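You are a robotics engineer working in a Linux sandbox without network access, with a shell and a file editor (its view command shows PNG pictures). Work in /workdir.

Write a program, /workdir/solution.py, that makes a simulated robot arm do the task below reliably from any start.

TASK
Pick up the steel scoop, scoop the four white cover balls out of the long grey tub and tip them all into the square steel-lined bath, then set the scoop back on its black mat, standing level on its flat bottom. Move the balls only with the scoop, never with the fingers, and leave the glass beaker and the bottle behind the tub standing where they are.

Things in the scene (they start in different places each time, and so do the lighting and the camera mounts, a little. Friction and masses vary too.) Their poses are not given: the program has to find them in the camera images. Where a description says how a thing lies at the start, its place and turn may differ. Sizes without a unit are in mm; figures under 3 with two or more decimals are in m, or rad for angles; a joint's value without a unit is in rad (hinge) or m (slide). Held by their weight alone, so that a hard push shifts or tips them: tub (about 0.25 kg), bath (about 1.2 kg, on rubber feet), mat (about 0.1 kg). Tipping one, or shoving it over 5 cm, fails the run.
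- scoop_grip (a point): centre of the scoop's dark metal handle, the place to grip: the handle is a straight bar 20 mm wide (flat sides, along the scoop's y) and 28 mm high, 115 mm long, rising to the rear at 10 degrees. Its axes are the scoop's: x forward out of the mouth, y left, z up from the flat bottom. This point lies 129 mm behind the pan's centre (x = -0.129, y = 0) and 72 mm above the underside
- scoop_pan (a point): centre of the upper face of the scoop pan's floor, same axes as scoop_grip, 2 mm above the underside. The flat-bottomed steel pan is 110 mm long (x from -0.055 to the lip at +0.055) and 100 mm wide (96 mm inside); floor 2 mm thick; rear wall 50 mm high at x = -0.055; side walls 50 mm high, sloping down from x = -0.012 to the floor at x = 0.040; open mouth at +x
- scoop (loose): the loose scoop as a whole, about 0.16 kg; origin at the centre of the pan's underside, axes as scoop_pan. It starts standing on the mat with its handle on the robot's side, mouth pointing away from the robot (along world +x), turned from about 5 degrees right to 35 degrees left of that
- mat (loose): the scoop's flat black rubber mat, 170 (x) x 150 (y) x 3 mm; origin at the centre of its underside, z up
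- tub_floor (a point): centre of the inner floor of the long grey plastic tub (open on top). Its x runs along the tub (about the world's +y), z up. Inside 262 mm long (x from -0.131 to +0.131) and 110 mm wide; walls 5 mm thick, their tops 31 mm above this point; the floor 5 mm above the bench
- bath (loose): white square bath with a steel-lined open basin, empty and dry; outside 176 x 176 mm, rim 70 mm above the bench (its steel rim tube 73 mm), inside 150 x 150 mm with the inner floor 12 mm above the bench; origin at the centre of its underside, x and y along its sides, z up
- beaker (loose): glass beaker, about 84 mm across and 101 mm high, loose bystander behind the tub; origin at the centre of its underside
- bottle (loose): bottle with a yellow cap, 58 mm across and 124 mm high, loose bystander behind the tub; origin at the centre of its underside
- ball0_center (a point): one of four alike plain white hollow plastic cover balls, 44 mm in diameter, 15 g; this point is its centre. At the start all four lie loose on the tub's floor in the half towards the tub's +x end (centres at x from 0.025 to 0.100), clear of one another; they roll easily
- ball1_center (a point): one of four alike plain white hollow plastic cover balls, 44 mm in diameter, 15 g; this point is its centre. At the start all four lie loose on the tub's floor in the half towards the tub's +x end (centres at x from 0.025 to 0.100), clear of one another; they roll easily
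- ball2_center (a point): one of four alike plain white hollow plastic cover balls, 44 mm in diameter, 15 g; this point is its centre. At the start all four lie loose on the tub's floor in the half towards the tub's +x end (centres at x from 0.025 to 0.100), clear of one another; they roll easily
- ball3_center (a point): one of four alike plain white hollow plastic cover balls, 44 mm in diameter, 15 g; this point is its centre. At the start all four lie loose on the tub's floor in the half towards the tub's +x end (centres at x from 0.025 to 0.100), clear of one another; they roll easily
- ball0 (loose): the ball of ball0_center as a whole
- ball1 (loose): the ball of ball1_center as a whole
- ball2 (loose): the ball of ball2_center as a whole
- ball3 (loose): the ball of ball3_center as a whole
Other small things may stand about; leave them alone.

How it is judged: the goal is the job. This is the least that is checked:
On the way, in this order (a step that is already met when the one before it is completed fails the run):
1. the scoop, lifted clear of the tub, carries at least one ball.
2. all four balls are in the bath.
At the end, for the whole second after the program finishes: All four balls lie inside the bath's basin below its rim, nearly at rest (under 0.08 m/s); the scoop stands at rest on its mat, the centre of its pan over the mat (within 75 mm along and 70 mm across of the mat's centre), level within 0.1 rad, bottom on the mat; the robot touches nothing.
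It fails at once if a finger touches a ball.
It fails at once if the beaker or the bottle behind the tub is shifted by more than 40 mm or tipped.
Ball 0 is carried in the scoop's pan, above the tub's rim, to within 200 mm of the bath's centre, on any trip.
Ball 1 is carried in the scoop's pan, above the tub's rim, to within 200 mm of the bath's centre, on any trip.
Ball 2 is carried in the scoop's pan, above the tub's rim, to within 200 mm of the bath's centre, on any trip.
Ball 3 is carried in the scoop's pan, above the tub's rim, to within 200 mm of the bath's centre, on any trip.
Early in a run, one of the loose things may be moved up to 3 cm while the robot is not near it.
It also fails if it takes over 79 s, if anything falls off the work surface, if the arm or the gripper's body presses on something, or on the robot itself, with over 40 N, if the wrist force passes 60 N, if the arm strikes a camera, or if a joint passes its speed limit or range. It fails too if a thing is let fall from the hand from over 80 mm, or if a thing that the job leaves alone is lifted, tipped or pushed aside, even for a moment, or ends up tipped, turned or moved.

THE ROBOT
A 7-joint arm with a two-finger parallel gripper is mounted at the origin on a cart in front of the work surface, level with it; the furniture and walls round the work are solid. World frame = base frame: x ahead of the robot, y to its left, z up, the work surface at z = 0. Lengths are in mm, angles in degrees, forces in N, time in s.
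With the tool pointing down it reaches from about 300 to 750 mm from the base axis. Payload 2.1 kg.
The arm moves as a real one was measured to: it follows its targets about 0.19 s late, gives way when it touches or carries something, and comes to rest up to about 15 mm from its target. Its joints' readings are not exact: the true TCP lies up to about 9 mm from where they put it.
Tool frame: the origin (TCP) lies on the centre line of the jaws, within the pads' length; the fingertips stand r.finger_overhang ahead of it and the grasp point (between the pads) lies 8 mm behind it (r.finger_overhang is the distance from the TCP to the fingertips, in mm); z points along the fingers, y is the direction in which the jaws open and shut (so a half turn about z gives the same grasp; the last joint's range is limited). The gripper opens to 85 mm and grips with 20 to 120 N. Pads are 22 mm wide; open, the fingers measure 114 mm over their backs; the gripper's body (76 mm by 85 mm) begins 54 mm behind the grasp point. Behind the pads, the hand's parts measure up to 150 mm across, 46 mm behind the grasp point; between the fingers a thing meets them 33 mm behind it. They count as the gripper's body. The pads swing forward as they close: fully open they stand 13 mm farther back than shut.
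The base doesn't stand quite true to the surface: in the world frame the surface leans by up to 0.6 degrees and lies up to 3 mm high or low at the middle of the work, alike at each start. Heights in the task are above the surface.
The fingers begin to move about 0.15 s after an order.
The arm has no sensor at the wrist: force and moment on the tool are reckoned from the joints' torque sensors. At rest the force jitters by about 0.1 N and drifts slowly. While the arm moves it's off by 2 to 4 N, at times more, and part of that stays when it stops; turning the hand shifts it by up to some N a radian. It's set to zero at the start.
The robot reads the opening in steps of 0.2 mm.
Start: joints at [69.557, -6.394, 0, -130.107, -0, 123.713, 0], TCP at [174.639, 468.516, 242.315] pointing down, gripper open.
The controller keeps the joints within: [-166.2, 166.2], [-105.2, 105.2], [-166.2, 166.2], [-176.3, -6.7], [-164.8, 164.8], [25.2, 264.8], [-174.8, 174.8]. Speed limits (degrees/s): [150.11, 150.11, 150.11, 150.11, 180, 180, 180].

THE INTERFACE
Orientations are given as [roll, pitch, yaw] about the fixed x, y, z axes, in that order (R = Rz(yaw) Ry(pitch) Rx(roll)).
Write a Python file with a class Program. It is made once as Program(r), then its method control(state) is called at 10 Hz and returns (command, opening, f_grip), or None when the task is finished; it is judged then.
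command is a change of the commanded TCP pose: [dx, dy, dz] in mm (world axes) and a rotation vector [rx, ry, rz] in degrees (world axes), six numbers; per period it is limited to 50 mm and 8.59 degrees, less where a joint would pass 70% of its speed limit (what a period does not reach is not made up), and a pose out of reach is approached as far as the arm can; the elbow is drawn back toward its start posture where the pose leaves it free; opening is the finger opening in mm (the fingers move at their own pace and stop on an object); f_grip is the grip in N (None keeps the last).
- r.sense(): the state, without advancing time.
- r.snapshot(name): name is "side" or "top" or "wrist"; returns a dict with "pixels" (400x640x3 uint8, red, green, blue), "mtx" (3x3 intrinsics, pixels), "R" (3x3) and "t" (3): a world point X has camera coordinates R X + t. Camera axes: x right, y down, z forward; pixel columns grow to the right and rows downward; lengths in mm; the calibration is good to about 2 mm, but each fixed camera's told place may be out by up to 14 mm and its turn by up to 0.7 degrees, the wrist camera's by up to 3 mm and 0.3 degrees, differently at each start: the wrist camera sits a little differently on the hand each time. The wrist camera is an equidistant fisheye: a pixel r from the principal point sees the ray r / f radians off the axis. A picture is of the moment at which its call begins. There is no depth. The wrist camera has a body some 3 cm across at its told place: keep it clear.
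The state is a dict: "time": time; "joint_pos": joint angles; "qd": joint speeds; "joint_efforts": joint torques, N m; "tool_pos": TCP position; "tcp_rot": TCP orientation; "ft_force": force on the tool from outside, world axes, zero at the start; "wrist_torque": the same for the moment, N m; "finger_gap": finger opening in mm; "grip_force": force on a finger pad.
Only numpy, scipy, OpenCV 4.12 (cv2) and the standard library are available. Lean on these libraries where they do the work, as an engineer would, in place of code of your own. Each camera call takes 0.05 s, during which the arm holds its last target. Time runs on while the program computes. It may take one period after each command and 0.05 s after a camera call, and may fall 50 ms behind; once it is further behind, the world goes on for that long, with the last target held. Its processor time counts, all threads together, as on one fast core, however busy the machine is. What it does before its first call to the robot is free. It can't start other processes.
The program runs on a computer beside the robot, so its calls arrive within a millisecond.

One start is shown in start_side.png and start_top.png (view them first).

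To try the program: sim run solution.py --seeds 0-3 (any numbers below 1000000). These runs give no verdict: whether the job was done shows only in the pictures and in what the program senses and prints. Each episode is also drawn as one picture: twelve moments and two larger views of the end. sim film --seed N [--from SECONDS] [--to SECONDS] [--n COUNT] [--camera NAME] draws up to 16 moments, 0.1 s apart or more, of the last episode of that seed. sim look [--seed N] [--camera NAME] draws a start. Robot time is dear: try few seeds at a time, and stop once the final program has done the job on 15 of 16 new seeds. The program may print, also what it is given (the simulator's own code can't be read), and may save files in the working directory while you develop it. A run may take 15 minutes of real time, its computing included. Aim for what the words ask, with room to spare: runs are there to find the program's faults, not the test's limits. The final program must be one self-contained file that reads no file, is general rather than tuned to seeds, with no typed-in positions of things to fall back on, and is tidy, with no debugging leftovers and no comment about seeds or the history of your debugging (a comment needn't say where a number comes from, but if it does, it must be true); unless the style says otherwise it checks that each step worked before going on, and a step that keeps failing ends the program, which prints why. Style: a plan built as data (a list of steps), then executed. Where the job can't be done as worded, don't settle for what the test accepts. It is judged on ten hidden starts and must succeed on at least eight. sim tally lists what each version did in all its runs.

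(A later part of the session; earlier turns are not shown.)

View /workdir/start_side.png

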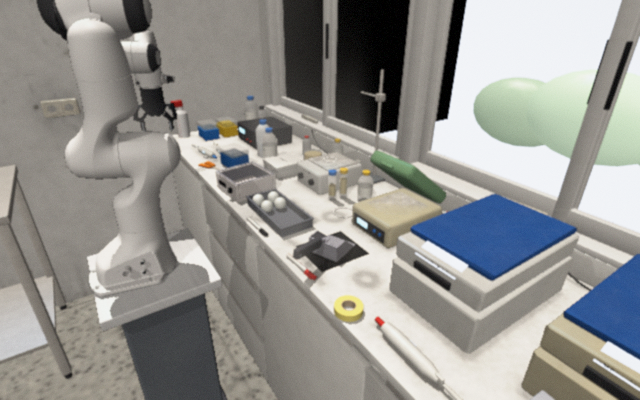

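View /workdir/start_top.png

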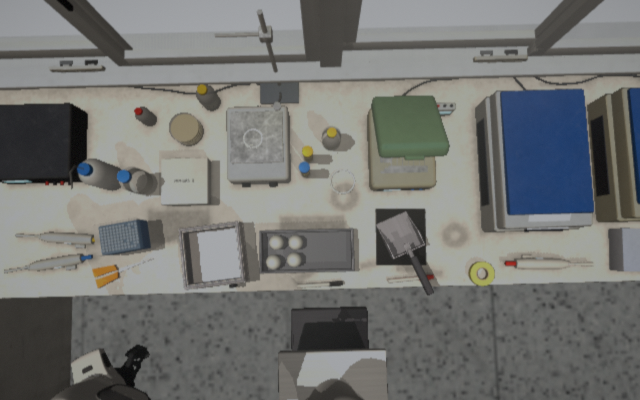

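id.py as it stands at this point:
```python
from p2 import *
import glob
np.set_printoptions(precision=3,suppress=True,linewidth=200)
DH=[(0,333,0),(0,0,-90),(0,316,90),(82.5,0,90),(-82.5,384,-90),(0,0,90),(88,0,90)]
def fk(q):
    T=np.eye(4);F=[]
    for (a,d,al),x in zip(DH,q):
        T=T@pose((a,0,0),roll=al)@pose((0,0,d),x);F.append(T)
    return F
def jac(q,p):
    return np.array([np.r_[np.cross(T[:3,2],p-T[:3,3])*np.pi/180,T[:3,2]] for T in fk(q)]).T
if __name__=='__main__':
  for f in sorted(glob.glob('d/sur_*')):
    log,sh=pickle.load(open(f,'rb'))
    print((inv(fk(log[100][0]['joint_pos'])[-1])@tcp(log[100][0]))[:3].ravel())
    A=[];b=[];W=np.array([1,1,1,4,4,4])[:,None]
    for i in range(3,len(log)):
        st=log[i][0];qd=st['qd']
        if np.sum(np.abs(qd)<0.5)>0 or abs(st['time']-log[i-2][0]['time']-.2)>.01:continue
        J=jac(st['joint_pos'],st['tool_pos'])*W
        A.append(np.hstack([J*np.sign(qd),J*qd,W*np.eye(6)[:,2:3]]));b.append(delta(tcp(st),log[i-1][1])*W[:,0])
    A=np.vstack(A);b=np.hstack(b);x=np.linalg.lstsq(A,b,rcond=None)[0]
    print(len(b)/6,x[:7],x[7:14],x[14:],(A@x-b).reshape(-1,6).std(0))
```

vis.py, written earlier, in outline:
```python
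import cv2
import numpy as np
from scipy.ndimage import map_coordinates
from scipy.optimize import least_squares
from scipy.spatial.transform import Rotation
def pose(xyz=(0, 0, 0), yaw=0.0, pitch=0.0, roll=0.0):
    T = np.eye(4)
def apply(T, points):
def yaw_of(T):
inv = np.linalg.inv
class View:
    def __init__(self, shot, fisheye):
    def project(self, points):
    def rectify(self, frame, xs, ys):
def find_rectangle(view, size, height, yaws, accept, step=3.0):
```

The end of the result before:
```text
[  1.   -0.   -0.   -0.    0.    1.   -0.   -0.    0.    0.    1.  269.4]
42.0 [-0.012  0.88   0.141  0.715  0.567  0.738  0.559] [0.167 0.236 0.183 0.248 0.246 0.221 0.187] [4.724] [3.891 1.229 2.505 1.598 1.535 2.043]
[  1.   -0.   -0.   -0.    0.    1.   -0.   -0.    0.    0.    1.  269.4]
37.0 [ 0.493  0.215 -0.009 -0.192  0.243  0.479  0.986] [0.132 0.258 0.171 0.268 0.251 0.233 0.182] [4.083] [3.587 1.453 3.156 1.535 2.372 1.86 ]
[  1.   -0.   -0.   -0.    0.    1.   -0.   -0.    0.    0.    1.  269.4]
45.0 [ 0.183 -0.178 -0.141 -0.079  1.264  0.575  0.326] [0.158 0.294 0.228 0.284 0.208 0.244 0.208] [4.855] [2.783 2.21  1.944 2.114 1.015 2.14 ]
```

```bash
cd /workdir; cat > id2.py <<'E'
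from id import *
def jsi(q):
    F=fk(q);p=F[-1][:3,3]+107*F[-1][:3,2]
    J=jac(q,p);J[:3]*=180/np.pi/1000;return J
Kq=np.array([40,30,50,25,35,25,10.]);Dq=np.array([4,6,5,5,3,2,1.])
W=np.array([1,1,1,4,4,4])[:,None]
for kx in (0,200,400,750,1500):
  for f in sorted(glob.glob('d/sur_*')):
    log,sh=pickle.load(open(f,'rb'))
    A=[];b=[];
    for i in range(3,len(log)):
        st=log[i][0];qd=st['qd'];q=st['joint_pos']
        if np.sum(np.abs(qd)<0.4)>0 or abs(st['time']-log[i-2][0]['time']-.2)>.01:continue
        J=jac(q,st['tool_pos'])*W;Js=jsi(q)
        C=J@inv(np.diag(Kq)+Js.T@np.diag([kx]*3+[15*(kx>0)]*3)@Js)*57.3
        D=np.diag(Dq)+Js.T@np.diag([37]*3+[2]*3)@Js
        A.append(np.hstack([C*np.sign(qd),(C@D@qd/57.3)[:,None],(J@qd)[:,None],W*np.eye(6)[:,2:3]]));b.append(delta(tcp(st),log[i-1][1])*W[:,0])
    A=np.vstack(A);b=np.hstack(b);x=np.linalg.lstsq(A,b,rcond=None)[0]
    print(kx,len(b)/6,x[:7],x[7:],(A@x-b).reshape(-1,6).std(0))
E
python3 id2.py
```

```text
0 43.0 [-0.135  0.488  0.208  0.519  0.39   0.207  0.063] [-0.095  0.25   4.728] [4.448 1.868 1.734 1.303 1.686 2.441]
0 39.0 [-0.019  0.243  0.248  0.312  0.159  0.14   0.073] [-0.153  0.28   4.138] [4.268 1.901 1.515 1.507 2.004 2.455]
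0 47.0 [0.041 0.275 0.178 0.361 0.721 0.289 0.05 ] [-0.17   0.286  3.441] [3.276 2.307 1.493 1.576 1.312 2.553]
200 43.0 [-1.289  1.155  0.736  0.834  0.9    0.863  0.373] [0.294 0.152 4.176] [3.365 1.847 2.107 1.832 1.196 2.012]
200 39.0 [-0.46   1.127  0.437  0.613  0.809  0.906  0.327] [0.272 0.156 4.318] [3.611 1.755 2.308 1.218 1.364 1.74 ]
200 47.0 [-0.365  1.122 -0.005  0.643  1.291  0.825  0.355] [0.224 0.169 3.314] [2.467 2.144 2.113 1.306 0.819 1.518]
400 43.0 [0.672 0.899 1.319 0.695 0.873 0.914 0.269] [1.48  0.014 3.683] [3.208 1.351 1.787 0.864 1.037 1.805]
400 39.0 [0.754 0.957 1.369 0.751 0.863 0.984 0.342] [1.416 0.017 3.492] [2.599 1.272 2.111 0.988 1.047 1.465]
400 47.0 [0.534 1.234 0.799 0.919 1.238 0.882 0.339] [1.001 0.076 3.273] [1.84  1.681 1.377 0.932 0.817 1.588]
750 43.0 [1.765 1.881 2.347 1.97  0.801 0.41  0.222] [0.709 0.113 3.684] [4.094 1.601 1.437 1.131 1.493 1.688]
750 39.0 [1.425 2.003 2.582 1.92  0.716 0.442 0.287] [0.701 0.112 3.242] [3.272 1.523 1.962 1.292 0.897 1.328]
750 47.0 [0.831 2.204 1.044 1.739 1.193 0.493 0.296] [0.411 0.152 2.72 ] [2.243 1.899 1.447 1.14  0.772 1.665]
1500 43.0 [ 2.252  3.796  3.236  2.22   0.859 -0.036  0.307] [0.251 0.161 3.361] [4.482 2.347 1.702 2.101 2.377 1.439]
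1500 39.0 [ 1.59   3.555  2.902  2.782  0.711 -0.114  0.322] [0.194 0.168 3.235] [3.245 2.311 2.074 1.76  1.047 1.179]
1500 47.0 [ 1.034  3.558  0.508  2.746  1.269 -0.011  0.304] [0.166 0.179 2.632] [2.521 2.294 1.643 1.562 0.917 1.527]
```

```bash
cd /workdir; cat >> vis.py <<'E'


def shifted(T, d):
    """T moved by d[:3] (mm) and turned about its origin by d[3:] (rotation vector, degrees), world axes."""
    out = T.copy()
    out[:3, 3] += d[:3]
    out[:3, :3] = Rotation.from_rotvec(d[3:], degrees=True).as_matrix() @ T[:3, :3]
    return out


def difference(A, B):
    """The d for which shifted(A, d) is B."""
    return np.r_[B[:3, 3] - A[:3, 3], Rotation.from_matrix(B[:3, :3] @ A[:3, :3].T).as_rotvec(degrees=True)]


class Outline:
    """Edge points of a thing. Each part is (corners, radius, sign): the edge is seen `radius` mm to
    the right of the polyline, and its right side is brighter (+1), darker (-1) or either (0)."""

    def __init__(self, *parts, spacing=5.0):
        rows = []
        for corners, radius, sign in parts:
            corners = np.array(corners, float)
            for p, q in zip(corners, corners[1:]):
                length = np.linalg.norm(q - p)
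                n = max(2, int(length / spacing))
                rows += [[*(p + (q - p) * t), *((q - p) / length), radius, sign] for t in np.linspace(0, 1, n + 2)[1:-1]]
        rows = np.array(rows)
        self.points, self.along, self.radius, self.sign = rows[:, :3], rows[:, 3:6], rows[:, 6], rows[:, 7]

    def seen(self, view, T):
        """World points of the visible edges, their pixels and their unit normals in the picture."""
        points, along = apply(T, self.points), self.along @ T[:3, :3].T
        right = np.cross(along, view.eye - points)
        points = points + right / np.linalg.norm(right, axis=1, keepdims=True) * self.radius[:, None]
        uv = view.project(points)
        tangent = view.project(points + along) - uv
        normal = np.c_[-tangent[:, 1], tangent[:, 0]] / np.linalg.norm(tangent, axis=1, keepdims=True)
        return points, uv, normal


def loop(a, b, z):
    """Corners of a level rectangle with half sides a and b, anticlockwise from above."""
    return [(a, b, z), (-a, b, z), (-a, -b, z), (a, -b, z), (a, b, z)]


def prepare(view, blocked=None):
    light = cv2.GaussianBlur(np.log(12 + view.grey), (0, 0), 0.7)
    view.slope = np.dstack([cv2.Sobel(light, -1, 1, 0), cv2.Sobel(light, -1, 0, 1)]) / 8
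    if blocked is not None:
        view.slope[blocked > 0] = 0


def contrast(view, uv, normal, sign, slope=None):
    g = cv2.remap(view.slope if slope is None else slope, uv.astype(np.float32), None, cv2.INTER_LINEAR)
    across = g[..., 0] * normal[..., 0] + g[..., 1] * normal[..., 1]
    along = g[..., 0] * normal[..., 1] - g[..., 1] * normal[..., 0]
    return np.maximum(np.where(sign == 0, np.abs(across), across * sign) - np.abs(along), 0)


def search(view, outline, guess, span, turn, step=3.0):
    """Best of the level shifts within `span` mm and turns within `turn` degrees of the guess."""
    offsets = np.arange(-span, span + 1, step)
    shifts = np.stack(np.meshgrid(offsets, offsets, [0.0]), -1).reshape(-1, 1, 3)
    keep = slice(None, None, max(1, len(outline.points) // 70))
    best = (-1, guess)
    for yaw in np.arange(-turn, turn + 1, 2.0):
        T = shifted(guess, np.r_[0, 0, 0, 0, 0, yaw])
        points, _, normal = outline.seen(view, T)
        uv = view.project(points[keep] + shifts)
        score = np.sqrt(np.minimum(contrast(view, uv, normal[keep], outline.sign[keep]), 0.1)).mean(1)
        i = np.argmax(score)
        if score[i] > best[0]:
            best = (score[i], shifted(T, np.r_[shifts[i, 0], 0, 0, 0]))
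    return best[1]


def fit(view, outline, guess, doubt, reaches=(5, 3, 2)):
    """Refine a pose on the picture's edges; `doubt` is the guess's spread along and about its own axes."""
    doubt = np.asarray(doubt, float)
    x = np.zeros(6)
    placed = lambda x: guess @ shifted(np.eye(4), x * doubt)
    for reach in reaches:
        points, uv, normal = outline.seen(view, placed(x))
        steps = np.arange(-reach, reach + 0.1, 0.25)
        profile = contrast(view, uv[:, None] + steps[:, None] * normal[:, None], normal[:, None], outline.sign[:, None])
        peak = np.argmax(profile * np.exp(-0.5 * (steps / reach / 1.5) ** 2), 1)
        found = (profile.max(1) > 0.015) & (peak > 0) & (peak < len(steps) - 1)
        local = apply(inv(placed(x)), points[found])
        edge, n = (uv + steps[peak, None] * normal)[found], normal[found]
        misses = lambda x: ((view.project(apply(placed(x), local)) - edge) * n).sum(1)
        x = least_squares(lambda x: np.r_[misses(x) / 1.5, x * 0.5], x, loss="soft_l1", f_scale=0.4, max_nfev=6, x_scale=1 / (doubt + 0.1)).x
    view.dbg = (uv, normal, steps[peak], found)
    return placed(x), np.sum(np.abs(misses(x)) < 1.0)/len(uv)
E
cat > t2.py <<'E'
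from vis import *
import pickle,glob,time
np.set_printoptions(precision=1,suppress=True,linewidth=200)
cv2.setNumThreads(1)
rim=[(40,49,2),(-12,49,50),(-54,49,50),(-54,-49,50),(-12,-49,50),(40,-49,2)]
hz=lambda x:72+9-(x+129)*.1763
SCOOP=Outline(([(42,-50,2),(55,-50,2),(55,50,2),(42,50,2)],0,-1),(rim,1.8,-1),(rim[1:5],-1.8,1),
  ([(-76,5,hz(-76)),(-160,5,hz(-160))],5,0),([(-160,-5,hz(-160)),(-76,-5,hz(-76))],5,0),spacing=4)
TUB=Outline((loop(135,59,34),3,1),(loop(131,55,36),0,1))
MAT=Outline((loop(85,75,3),0,1))
BATH=Outline((loop(75,75,70),0,1),(loop(82,82,70),3,0),(loop(82,82,70),-3,0))
def draw(v,o,T,z=3):
    im=cv2.convertScaleAbs(cv2.resize(v.rgb[...,::-1],None,fx=z,fy=z,interpolation=cv2.INTER_CUBIC),alpha=1.3)
    uv=o.seen(v,T)[1]
    for p in uv: cv2.circle(im,np.int32(np.round((p+.5)*z-.5)),1,(0,0,255),-1)
    return im
def show(T): return np.r_[T[:3,3],Rotation.from_matrix(T[:3,:3]).as_euler('xyz',degrees=True)]
if __name__=='__main__':
  cols=[]
  for f in sorted(glob.glob('d/sur_*')):
    log,sh=pickle.load(open(f,'rb'));v=View(sh[0][0],False)
    mat,tub,bath=[find_rectangle(v,size,h,yaws,lambda X,Y:X<620)[1] for size,h,yaws in(((170,150),3,range(-15,16,3)),((272,120),36,range(75,130,3)),((170,170),70,range(-15,16,3)))]
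    col=[]
    for n,i,o,g,turn in(('bath',1,BATH,bath,6),('tub',2,TUB,tub,4),('tub',3,TUB,tub,4),('tub',4,TUB,tub,4),('mat',6,MAT,mat,4),('mat',7,MAT,mat,4),('sc',6,SCOOP,pose(mat[:3,3]+[0,0,3],15),24),('sc',7,SCOOP,pose(mat[:3,3]+[0,0,3],15),24)):
        v=View(sh[i][0],True);prepare(v);t=time.time()
        T=search(v,o,g,54,turn);t1=time.time();T,q=fit(v,o,T,[10,10,6,.5,.5,3])
        print(n,i,show(T),round(q,2),show(g)[:2],round(t1-t,2),round(time.time()-t1,2))
        if (n,i) in(('bath',1),('tub',2),('sc',7)): col.append(draw(v,o,T)[:720 if n!='bath' else 480,690:1350])
    cols.append(np.vstack(col));print()
  cv2.imwrite('a.png',np.hstack(cols))
E
python3 t2.py
```

View /workdir/a.png

```text
bath 1 [479.3 351.5  -3.2   3.   -0.1   4.1] 0.52 [477. 374.] 0.08 0.02
tub 2 [542.1  61.6   0.8   5.2   0.6 111.9] 0.91 [543.  83.] 0.05 0.01
tub 3 [541.3  70.4  -2.8   0.2   0.9 112. ] 0.7 [543.  83.] 0.05 0.02
tub 4 [542.7  73.5  -1.5   0.3   1.1 112.1] 0.85 [543.  83.] 0.05 0.02
mat 6 [ 458.5 -297.    -4.4   -0.1    0.8   -5.5] 0.95 [ 468. -286.] 0.11 0.02
mat 7 [ 458.6 -295.6   -4.2   -0.4    0.7   -5.4] 0.91 [ 468. -286.] 0.11 0.02
sc 6 [ 464.4 -308.4    2.1   -0.2    0.8    0.4] 0.87 [ 468. -286.] 0.42 0.02
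sc 7 [ 464.4 -307.2    2.1   -0.2    1.     0.4] 0.84 [ 468. -286.] 0.42 0.01

bath 1 [476.4 354.9   0.2   1.9   1.4  -1. ] 0.58 [435. 386.] 0.07 0.01
tub 2 [477.6  61.2  -0.7   0.    1.1 118.1] 0.9 [465.  98.] 0.05 0.01
tub 3 [477.   63.1  -1.5  -0.    0.8 118.3] 0.79 [465.  98.] 0.05 0.01
tub 4 [478.9  64.8   0.6   0.4   0.5 118.4] 0.75 [465.  98.] 0.05 0.01
mat 6 [ 482.1 -208.7   -2.8   -0.2    0.3    0.6] 0.96 [ 480. -184.] 0.09 0.01
mat 7 [ 482.1 -207.5   -2.6   -0.3    0.6    0.8] 0.96 [ 480. -184.] 0.08 0.01
sc 6 [ 478.3 -202.1    3.4   -0.6    1.1   13.7] 0.88 [ 480. -184.] 0.32 0.01
sc 7 [ 478.2 -201.     3.4   -0.9    1.2   13.8] 0.81 [ 480. -184.] 0.33 0.01

bath 1 [465.9 362.8 -17.2  -0.1   0.3  -7.7] 0.48 [462. 353.] 0.08 0.01
tub 2 [544.3  71.5  -2.3  -0.1   1.5  92.8] 0.93 [549.  95.] 0.05 0.01
tub 3 [543.7  73.8  -3.    0.2   0.9  93. ] 0.75 [549.  95.] 0.05 0.01
tub 4 [545.8  74.5  -1.1  -0.1   0.5  93.1] 0.73 [549.  95.] 0.05 0.01
mat 6 [ 480.9 -260.7   -5.7   -0.2    0.3   -4.1] 0.96 [ 498. -247.] 0.09 0.01
mat 7 [ 480.7 -259.2   -5.2   -0.4    0.5   -4. ] 0.95 [ 498. -247.] 0.09 0.01
sc 6 [ 479.5 -256.1    1.6   -0.5    0.8   14.1] 0.91 [ 498. -247.] 0.32 0.01
sc 7 [ 479.2 -254.7    1.6   -0.3    0.9   14.1] 0.92 [ 498. -247.] 0.32 0.01
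```

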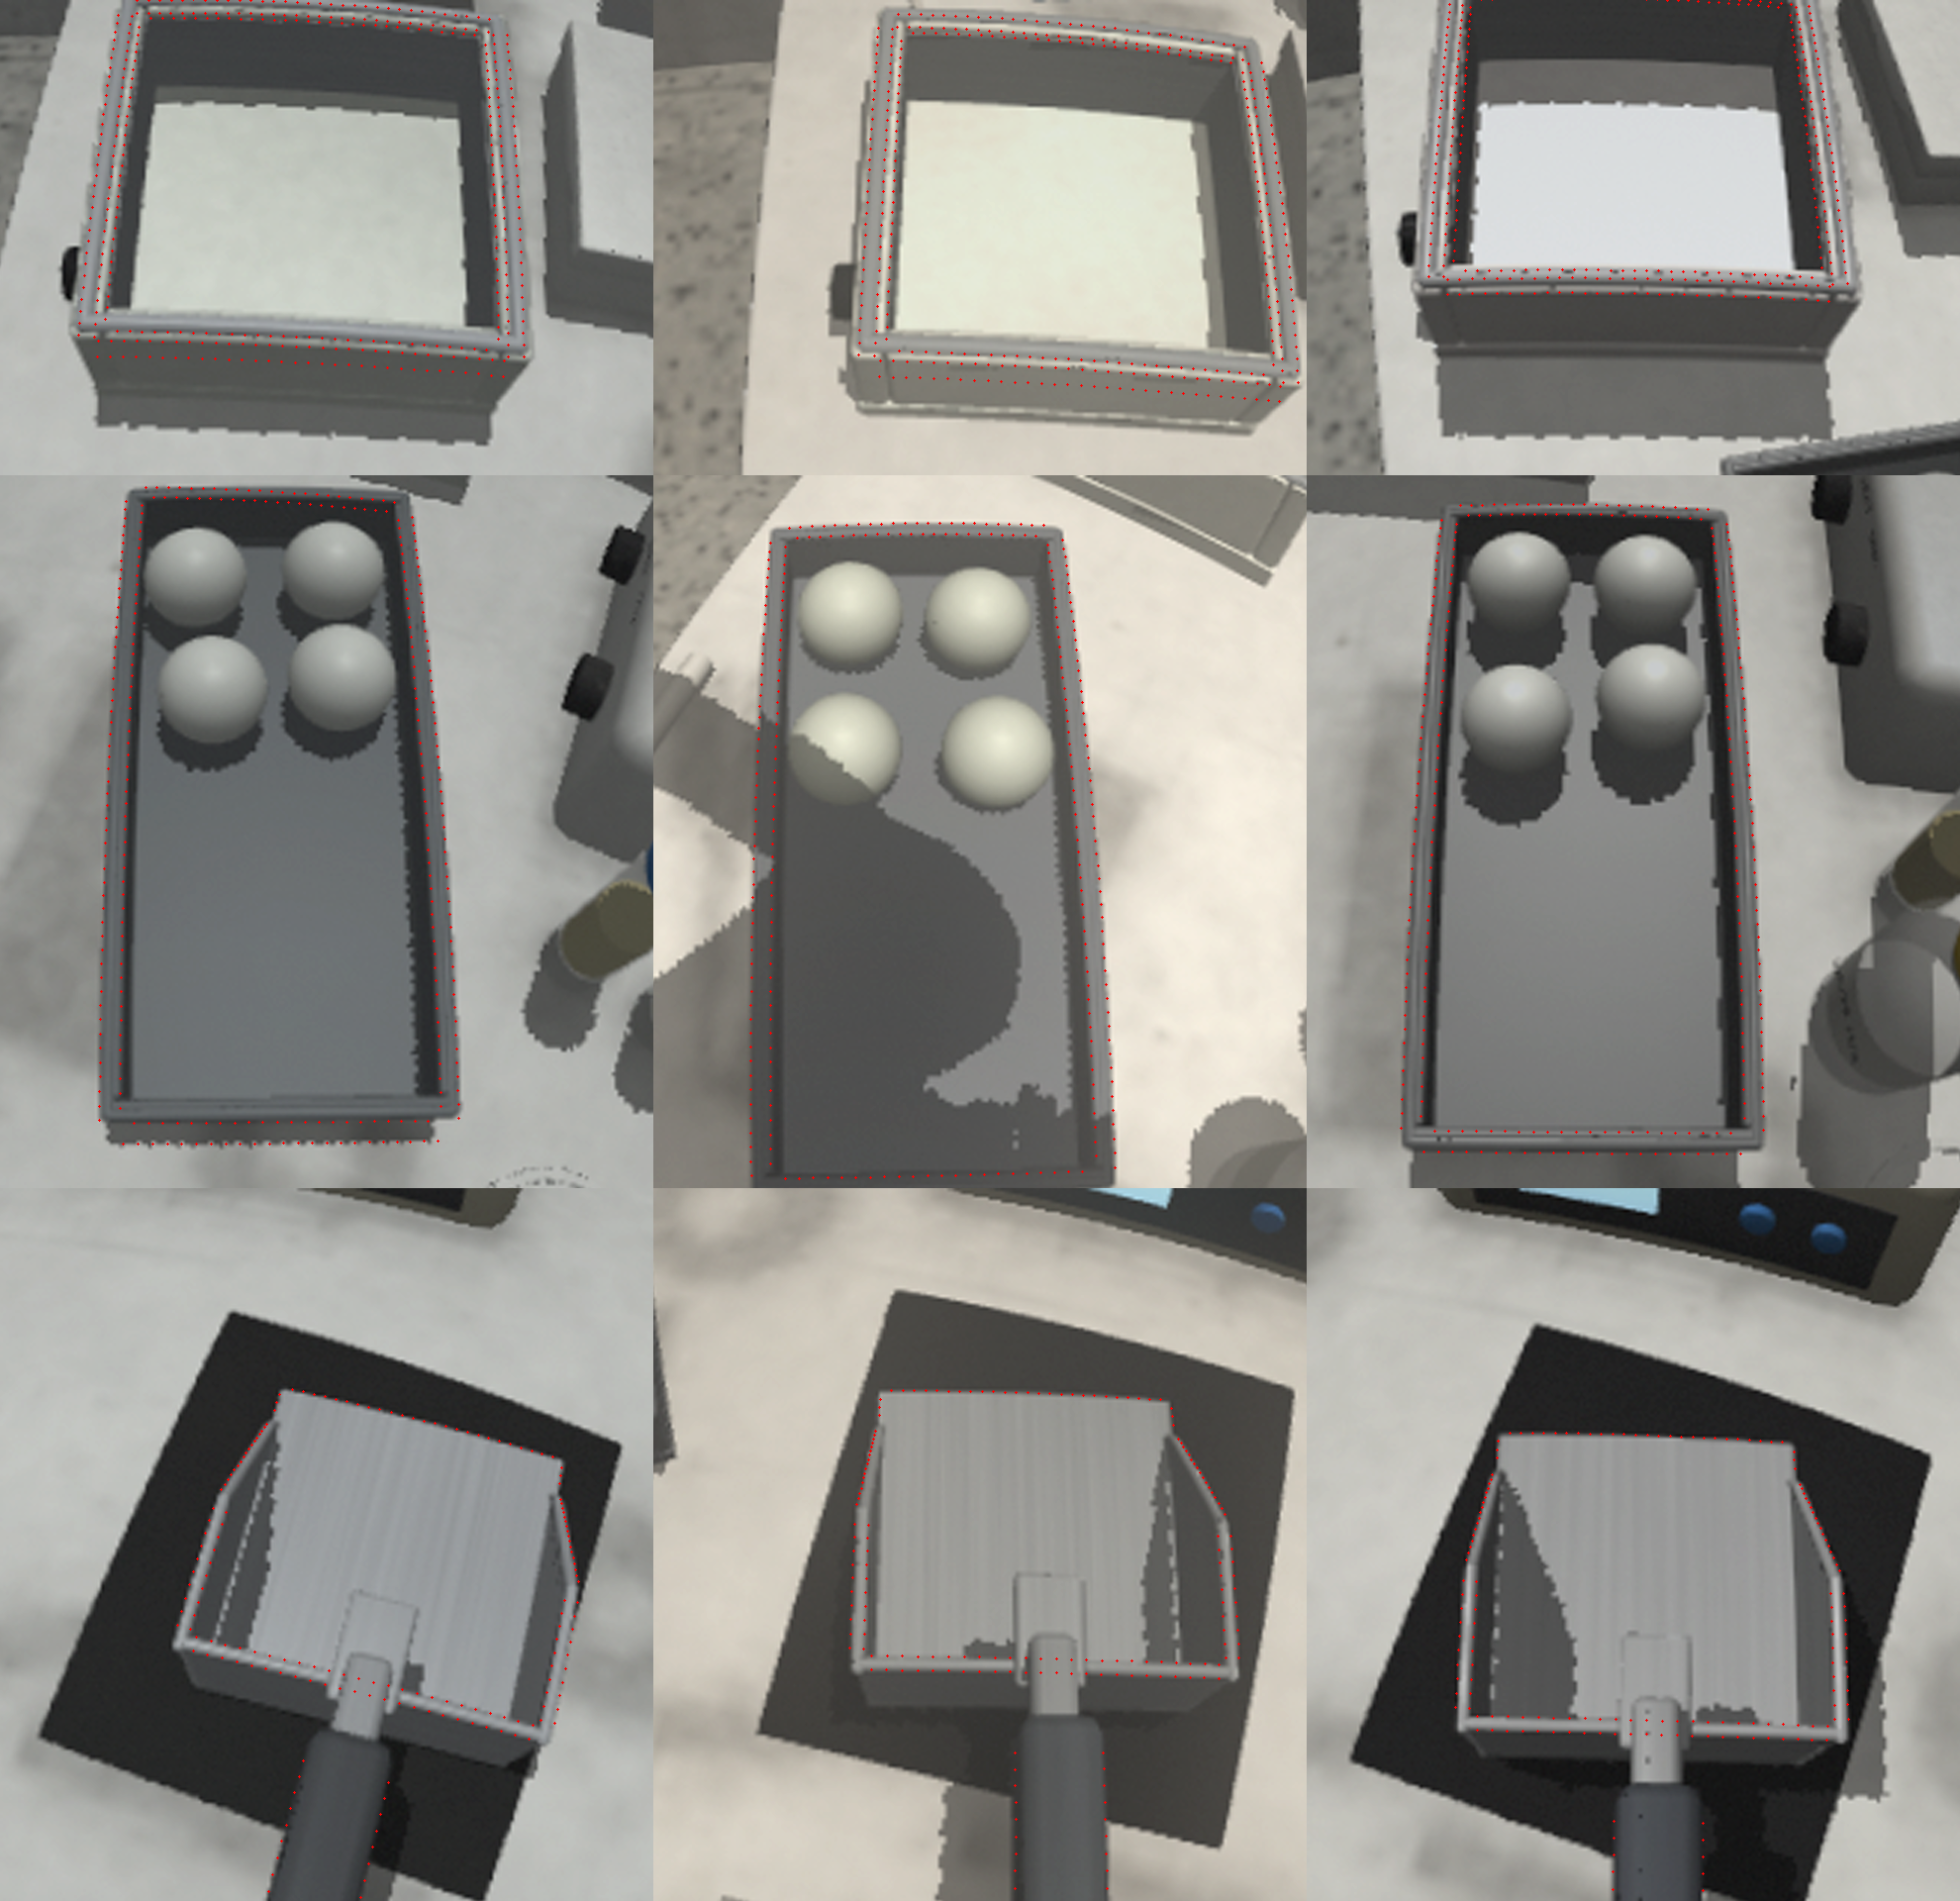

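```bash
cd /workdir; python3 - <<'E'
s=open('vis.py').read()
s=s.replace("""    light = cv2.GaussianBlur(np.log(12 + view.grey), (0, 0), 0.7)
    view.slope = np.dstack([cv2.Sobel(light, -1, 1, 0), cv2.Sobel(light, -1, 0, 1)]) / 8
""","""    light = cv2.GaussianBlur(view.grey, (0, 0), 0.6)
    level = 12 + cv2.blur(view.grey, (15, 15))
    view.slope = np.dstack([cv2.Sobel(light, -1, 1, 0), cv2.Sobel(light, -1, 0, 1)]) / (8 * level[..., None])
""")
s=s.replace("x = least_squares(lambda x: np.r_[misses(x) / 1.5, x * 0.5], x, loss=\"soft_l1\", f_scale=0.4, max_nfev=6, x_scale=1 / (doubt + 0.1)).x",
"""for _ in range(2):
            weight = 0.7 / np.sqrt(1 + (misses(x) / (0.3 * reach)) ** 2)
            x = least_squares(lambda x: np.r_[misses(x) * weight, x], x, method="lm", max_nfev=16).x""")
s=s.replace("        rows = []\n","        rows = [];self.ids=[];k=0\n").replace("                rows += ","                self.ids+=[k]*n;k+=1\n                rows += ")
open('vis.py','w').write(s)
s=open('t2.py').read()
s=s.replace("TUB=Outline((loop(135,59,34),3,1),(loop(131,55,36),0,1))","""def U(a,b,z): return [(-a,-b,z),(a,-b,z),(a,b,z),(-a,b,z)]
TUB=Outline((U(135,59,34),3,1),(U(131,55,36),0,1),([(-135,59,34),(-135,-59,34)],3,-1))""")
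s=s.replace("BATH=Outline((loop(75,75,70),0,1),(loop(82,82,70),3,0),(loop(82,82,70),-3,0))","BATH=Outline((U(75,75,70),0,1),(U(75,75,12),0,-1),([(-82,82,70),(-82,-82,70)],-3,-1),([(-88,88,70),(-88,-88,70)],0,-1))")
s=s.replace("BATH,bath,6","BATH,bath@pose(yaw=90),6").replace("[10,10,6,.5,.5,3]","[10,10,5,.3,.3,3]")
s=s.replace("        if (n,i) in","        _,_,r,fo=v.dbg;ids=np.array(o.ids);print('          ',np.array([np.median(r[fo&(ids==k)]) if (fo&(ids==k)).sum()>1 else np.nan for k in range(ids.max()+1)]))\n        if (n,i) in")
open('t2.py','w').write(s)
E
python3 t2.py
```

View /workdir/a.png

```text
bath 1 [478.8 355.4  -4.3   0.1   0.1  94. ] 0.82 [477. 374.] 0.09 0.01
           [ 0.1 -0.2  0.  -0.2  0.2  0.   1.5 -1. ]
tub 2 [542.5  66.5  -1.4   0.1   0.2 111.9] 0.91 [543.  83.] 0.05 0.02
           [ 0.2 -0.2  0.2 -0.2 -0.5 -0.2  nan]
tub 3 [537.7  79.5  -2.3   0.    0.2 112. ] 0.66 [543.  83.] 0.05 0.01
           [ 0.2  nan  0.2 -0.2  nan -0.5  0. ]
tub 4 [543.4  72.   -0.8   0.1   0.2 112.1] 0.82 [543.  83.] 0.05 0.02
           [ 0.2  0.   0.5 -0.2  0.  -0.2 -1. ]
mat 6 [ 458.4 -297.    -4.3   -0.     0.1   -5.6] 0.94 [ 468. -286.] 0.09 0.01
           [0.  0.  0.1 0. ]
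mat 7 [ 458.6 -295.7   -4.2   -0.     0.2   -5.4] 0.91 [ 468. -286.] 0.09 0.01
           [ 0.  -0.2  0.   0. ]
sc 6 [ 464.9 -308.3    1.5   -0.1    0.3    0.3] 0.9 [ 468. -286.] 0.32 0.01
           [ 0.5 -0.5  0.   0.2  0.  -0.5 -0.6  0.5  0.5  0.1  0.5  0.   0. ]
sc 7 [ 464.9 -307.1    1.5   -0.     0.4    0.4] 0.84 [ 468. -286.] 0.33 0.01
           [ 0.2 -0.5 -0.2  0.2 -0.2 -0.8 -1.2  0.5  0.5  0.5  0.8  0.   0. ]

bath 1 [478.5 362.5  -3.4  -0.1   0.2  88.4] 0.86 [435. 386.] 0.08 0.02
           [ 0.1 -0.5  0.2  0.   0.   0.  -1.2  0.2]
tub 2 [475.8  64.5  -0.2   0.    0.2 118.2] 0.83 [465.  98.] 0.05 0.02
           [ 0.2 -1.8  0.2 -0.2  1.2 -0.2  nan]
tub 3 [477.6  61.8  -1.    0.    0.2 118.3] 0.7 [465.  98.] 0.05 0.02
           [ 0.2  nan  0.2 -0.2  nan -0.2  nan]
tub 4 [479.1  64.7   0.4   0.1   0.2 118.4] 0.8 [465.  98.] 0.05 0.01
           [ 0.2  0.2  0.2 -0.2 -0.2 -0.2  nan]
mat 6 [ 481.9 -208.7   -2.6   -0.     0.1    0.7] 0.96 [ 480. -184.] 0.1 0.01
           [0. 0. 0. 0.]
mat 7 [ 482.1 -207.6   -2.5   -0.     0.2    0.8] 0.96 [ 480. -184.] 0.09 0.01
           [0. 0. 0. 0.]
sc 6 [ 478.9 -201.7    2.7   -0.1    0.3   13.7] 0.85 [ 480. -184.] 0.32 0.01
           [-0.5 -0.5  0.2  0.  -0.2 -0.5  0.   0.2  0.2  0.2  0.5  0.5  0.2]
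sc 7 [ 479.  -200.5    2.6   -0.1    0.4   13.8] 0.72 [ 480. -184.] 0.34 0.02
           [-0.2 -0.8  0.5  0.  -0.2 -0.5 -0.2  0.5  0.5  0.2  0.6  1.2  0.2]

bath 1 [465.4 359.6  -3.8  -0.1   0.1  82.2] 0.66 [462. 353.] 0.08 0.01
           [ 0.   nan  0.2  0.   0.  -0.5 -0.8 -0.2]
tub 2 [544.2  74.9  -2.9  -0.    0.4  92.9] 0.82 [549.  95.] 0.04 0.02
           [ 0.5 -1.5  0.5  0.  -1.2 -0.1 -0.5]
tub 3 [543.2  83.1  -2.6   0.    0.2  93. ] 0.69 [549.  95.] 0.05 0.01
           [ 0.2  nan  0.2 -0.2  nan -0.2 -0.2]
tub 4 [545.7  74.2  -0.9  -0.    0.2  93.1] 0.75 [549.  95.] 0.04 0.01
           [ 0.2  0.5  0.2 -0.2  0.5 -0.2  nan]
mat 6 [ 480.7 -260.7   -5.1   -0.     0.1   -4.1] 0.96 [ 498. -247.] 0.08 0.01
           [ 0.  -0.2  0.   0. ]
mat 7 [ 480.5 -259.3   -5.    -0.1    0.1   -4. ] 0.95 [ 498. -247.] 0.08 0.01
           [ 0.   0.   0.  -0.1]
sc 6 [ 480.  -255.8    0.6   -0.1    0.3   14. ] 0.91 [ 498. -247.] 0.33 0.01
           [ 0.2 -0.5 -0.2  0.2  0.  -0.5 -0.2  0.2  0.5  0.2  0.2  0.   0. ]
sc 7 [ 479.7 -254.6    0.8   -0.1    0.3   14. ] 0.87 [ 498. -247.] 0.3 0.01
           [ 0.2 -0.5 -0.2  0.2 -0.2 -0.8 -0.2  0.2  1.   0.2  0.5  0.2  0.2]
```

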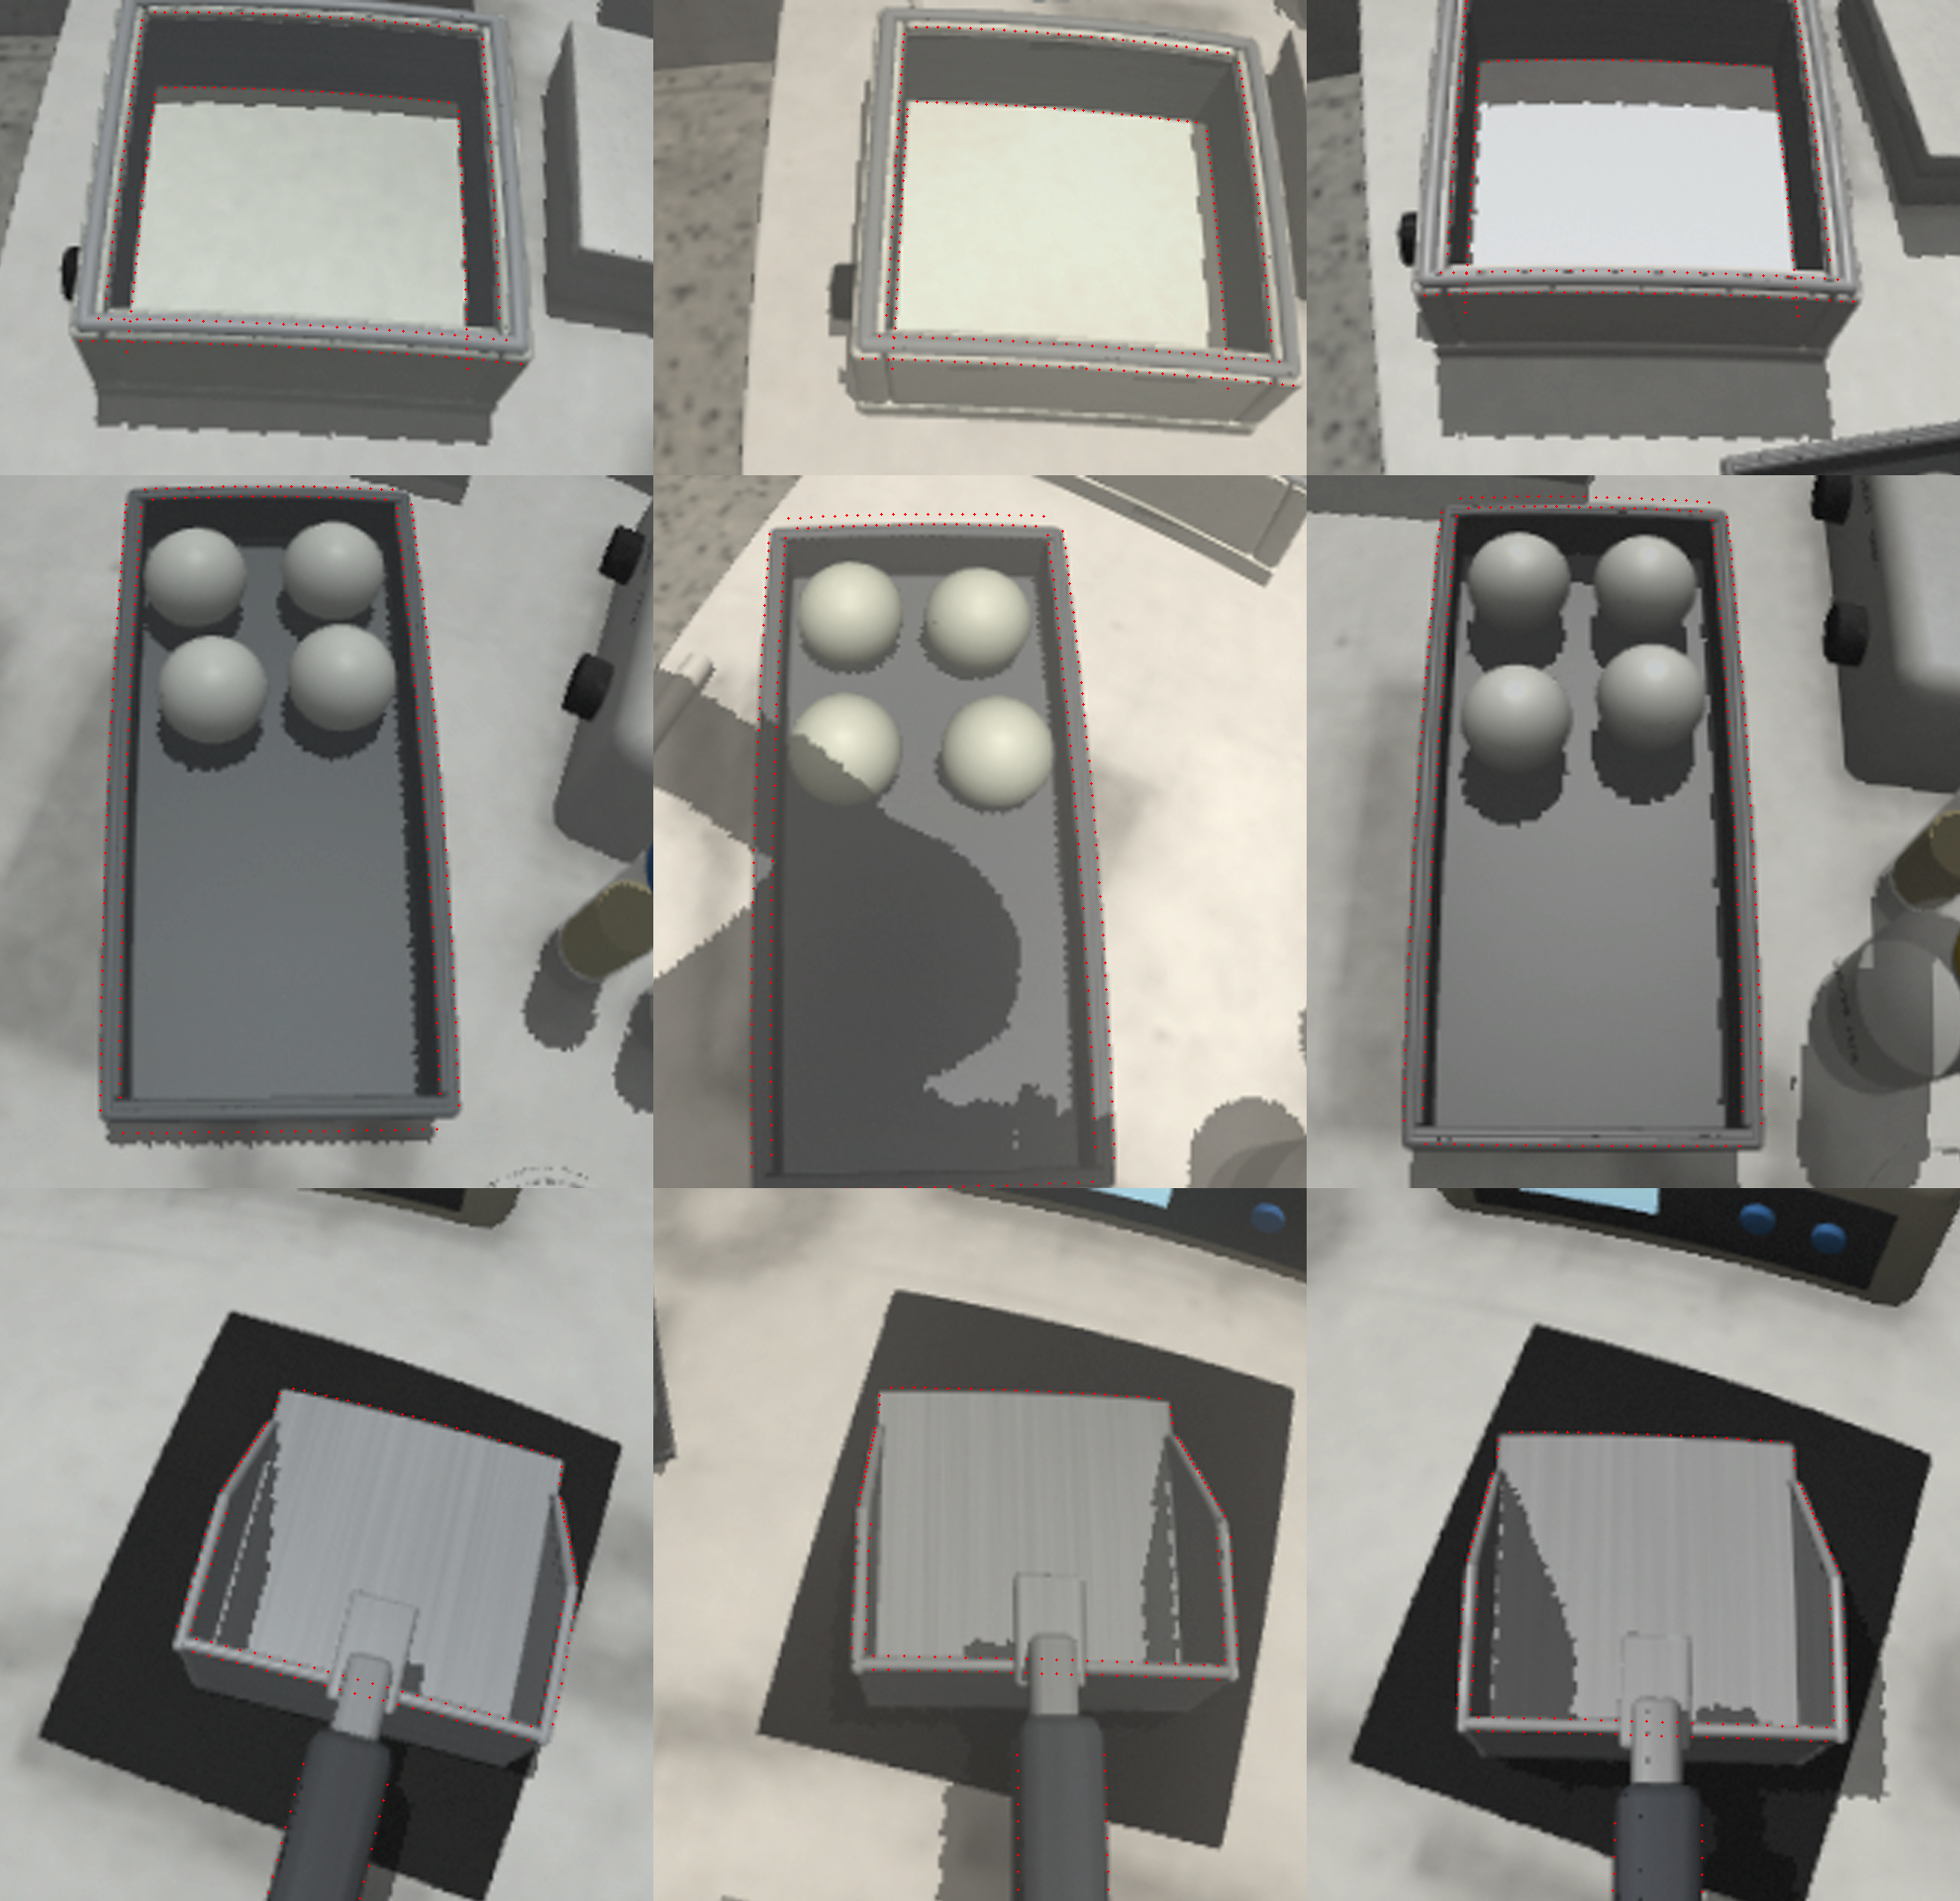

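```bash
cd /workdir; cat > cal.py <<'E'
from t2 import *
np.set_printoptions(precision=2)
class O(Outline):
    def __init__(self,*parts):
        rows=[];self.ids=[];k=0
        for c,r,s in parts:
            c=np.array(c,float)
            for p,q in zip(c,c[1:]):
                rows+=[[*(p+(q-p)*t),*((q-p)/np.linalg.norm(q-p)),r,s] for t in np.linspace(.08,.92,20)];self.ids+=[k]*20;k+=1
        rows=np.array(rows);self.ids=np.array(self.ids)
        self.points, self.along, self.radius, self.sign = rows[:, :3], rows[:, 3:6], rows[:, 6], rows[:, 7]
def tubm(p):
    return O((U(76+p[0],p[0],p[1]),p[2],1),(U(76+p[3],p[3],p[4]),0,1),([(-76-p[0],p[0],p[1]),(-76-p[0],-p[0],p[1])],p[2],-1),(U(131,55,5),0,-1))
def scm(p):
    rim=[(p[3],p[0],2),(p[4],p[0],p[1]),(p[5],p[0],p[1]),(p[5],-p[0],p[1]),(p[4],-p[0],p[1]),(p[3],-p[0],2)]
    return O(([(42,-50,2),(55,-50,2),(55,50,2),(42,50,2)],0,-1),(rim,p[2],-1),(rim[1:5],-p[2],1),([(-76,5,hz(-76)),(-160,5,hz(-160))],5,0),([(-160,-5,hz(-160)),(-76,-5,hz(-76))],5,0))
S=[pickle.load(open(f,'rb'))[1] for f in sorted(glob.glob('d/sur_*'))]
def V(k,i):
    v=View(S[k][i][0],True);prepare(v);return v
tubs=[(543,70,112),(478,63,118.3),(545,73,93)];scs=[(465,-308,.4),(479,-201,13.8),(480,-255,14)]
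for name,m,p,data in(('tub',tubm,[59,34,3,55,36],[(V(k,i),pose((*tubs[k][:2],[-4.3,-3,-4.4][k]),tubs[k][2])) for k in range(3) for i in(2,3,4,5)]),
    ('sc',scm,[49,50,1.8,40,-12,-54],[(V(k,i),pose((*scs[k][:2],[-1.2,.4,-2][k]),scs[k][2])) for k in range(3) for i in(6,7)])):
  p=p0=np.array(p,float)
  Ts=[g for v,g in data]
  for it in range(5):
    o=m(p);E=[]
    for j,(v,g) in enumerate(data):
        g=pose((*Ts[j][:2,3],g[2,3]),yaw_of(Ts[j]))
        Ts[j],q=fit(v,o,g,[10,10,.5,.4,.4,3],(4,3,2,2));uv,n,r,fo=v.dbg;E.append((uv+n*r[:,None],n,fo))
    def res(x):
        o=m(x[:len(p)]);out=[(x[:len(p)]-p0)*.3]
        for j,(v,g) in enumerate(data):
            d=x[len(p)+6*j:][:6];T=shifted(Ts[j],d);e,n,fo=E[j]
            out+=[((o.seen(v,T)[1]-e)*n).sum(1)[fo],[(T[2,3]-g[2,3])*1.]]
        return np.concatenate(out)
    x=least_squares(res,np.r_[p,np.zeros(6*len(data))],loss='soft_l1',f_scale=.4,max_nfev=12).x;p=x[:len(p)]
    Ts=[shifted(T,x[len(p)+6*j:][:6]) for j,T in enumerate(Ts)]
    print(name,p)
  o=m(p)
  for j,(v,g) in enumerate(data):
    T,q=fit(v,o,pose(Ts[j][:3,3],yaw_of(Ts[j])),[10,10,5,.5,.5,3]);_,_,r,fo=v.dbg
    print(show(T),round(q,2),np.array([np.median(r[fo&(o.ids==k)]) if (fo&(o.ids==k)).sum()>4 else np.nan for k in range(o.ids.max()+1)]))
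E
python3 cal.py
```

```text
tub [62.17 31.57  1.53 55.95 33.68]
tub [63.17 31.28  0.74 55.99 33.64]
tub [63.44 31.37  0.45 55.93 33.82]
tub [63.48 31.35  0.42 55.95 33.78]
tub [64.09 31.56 -0.22 55.95 33.74]
[539.56  73.51  -6.36   0.4    0.14 111.92] 0.76 [ 0.   -1.   -0.25  0.25  1.5  -0.25  0.12 -0.75 -0.5   0.25]
[562.25  18.33  -5.31   0.37   0.15 112.  ] 0.54 [ 0.25 -1.   -0.25  0.25  0.25 -0.25   nan -1.5    nan  0.5 ]
[542.04  75.07  -4.11   0.44   0.42 111.99] 0.8 [ 0.25  0.   -0.12  0.25 -0.25  0.   -0.5  -1.12 -0.25  0.5 ]
[539.78  74.11  -5.52   0.38   0.05 111.89] 0.68 [ 0.25 -1.5  -0.5   0.25  1.25 -0.5   0.   -1.   -0.12  0.25]
[475.91  64.14  -5.22   0.43   0.13 118.14] 0.8 [ 0.25 -0.5  -0.12  0.25 -1.    0.     nan -0.5  -0.5   0.5 ]
[475.81  65.02  -4.63   0.39   0.29 118.3 ] 0.57 [ 0.     nan -0.25  0.25   nan  0.     nan -0.62   nan  0.25]
[477.88  66.77  -2.54   0.39   0.24 118.31] 0.82 [ 0.    0.12 -0.25  0.25 -0.38  0.     nan -0.25  0.12  0.62]
[476.18  64.6   -5.19   0.39   0.21 118.2 ] 0.83 [ 0.25 -0.5  -0.25  0.12 -0.75  0.     nan -0.25 -0.12  0.25]
[543.86  77.    -8.05   0.42   0.56  92.84] 0.82 [ 0.38 -0.25  0.    0.25  0.    0.   -0.25 -0.75   nan  0.5 ]
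[545.87  29.34  -5.81   0.4    0.24  92.96] 0.59 [ 0.   -0.5  -0.25  0.25  0.25 -0.25   nan -0.88  0.5   0.25]
[545.33  77.57  -4.17   0.41   0.33  93.04] 0.72 [ 0.25 -0.25 -0.12  0.25  0.    0.     nan -0.75  0.    0.25]
[544.13  77.21  -7.75   0.4    0.52  92.83] 0.84 [ 0.38 -0.12  0.    0.25  0.    0.    0.   -0.5    nan  0.25]
sc [ 49.07  50.61   1.44  43.85 -11.09 -53.41]
sc [ 49.09  50.78   1.41  43.78 -10.67 -53.34]
sc [ 49.09  50.77   1.4   43.66 -10.4  -53.37]
sc [ 49.09  50.78   1.41  43.71 -10.41 -53.34]
sc [ 49.09  50.76   1.4   43.68 -10.4  -53.34]
[ 464.36 -308.35    1.28   -0.15    0.09    0.34] 0.92 [ 0.25  0.    0.    0.25  0.25  0.   -0.25  0.25  0.   -0.12 -0.25  0.    0.12]
[ 464.6  -307.11    0.83   -0.13    0.18    0.43] 0.91 [ 0.25  0.    0.    0.    0.25 -0.25 -0.75  0.    0.    0.25  0.   -0.25  0.12]
[ 478.29 -201.75    2.43   -0.08    0.25   13.79] 0.9 [-0.25  0.    0.    0.    0.    0.    0.25  0.   -0.25 -0.25  0.    0.62  0.25]
[ 478.34 -200.53    2.17   -0.11    0.3    13.97] 0.85 [ 0.    0.    0.25 -0.12  0.    0.    0.    0.   -0.25 -0.12  0.25  1.5   0.25]
[ 479.55 -256.01    0.38   -0.24    0.08   14.04] 0.95 [ 0.25  0.   -0.25  0.12  0.25  0.12  0.    0.    0.   -0.25 -0.25  0.    0.12]
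[ 479.18 -254.71    0.43   -0.23    0.27   14.03] 0.95 [ 0.25  0.   -0.25  0.    0.    0.    0.   -0.25  0.25  0.   -0.25  0.25  0.5 ]
```

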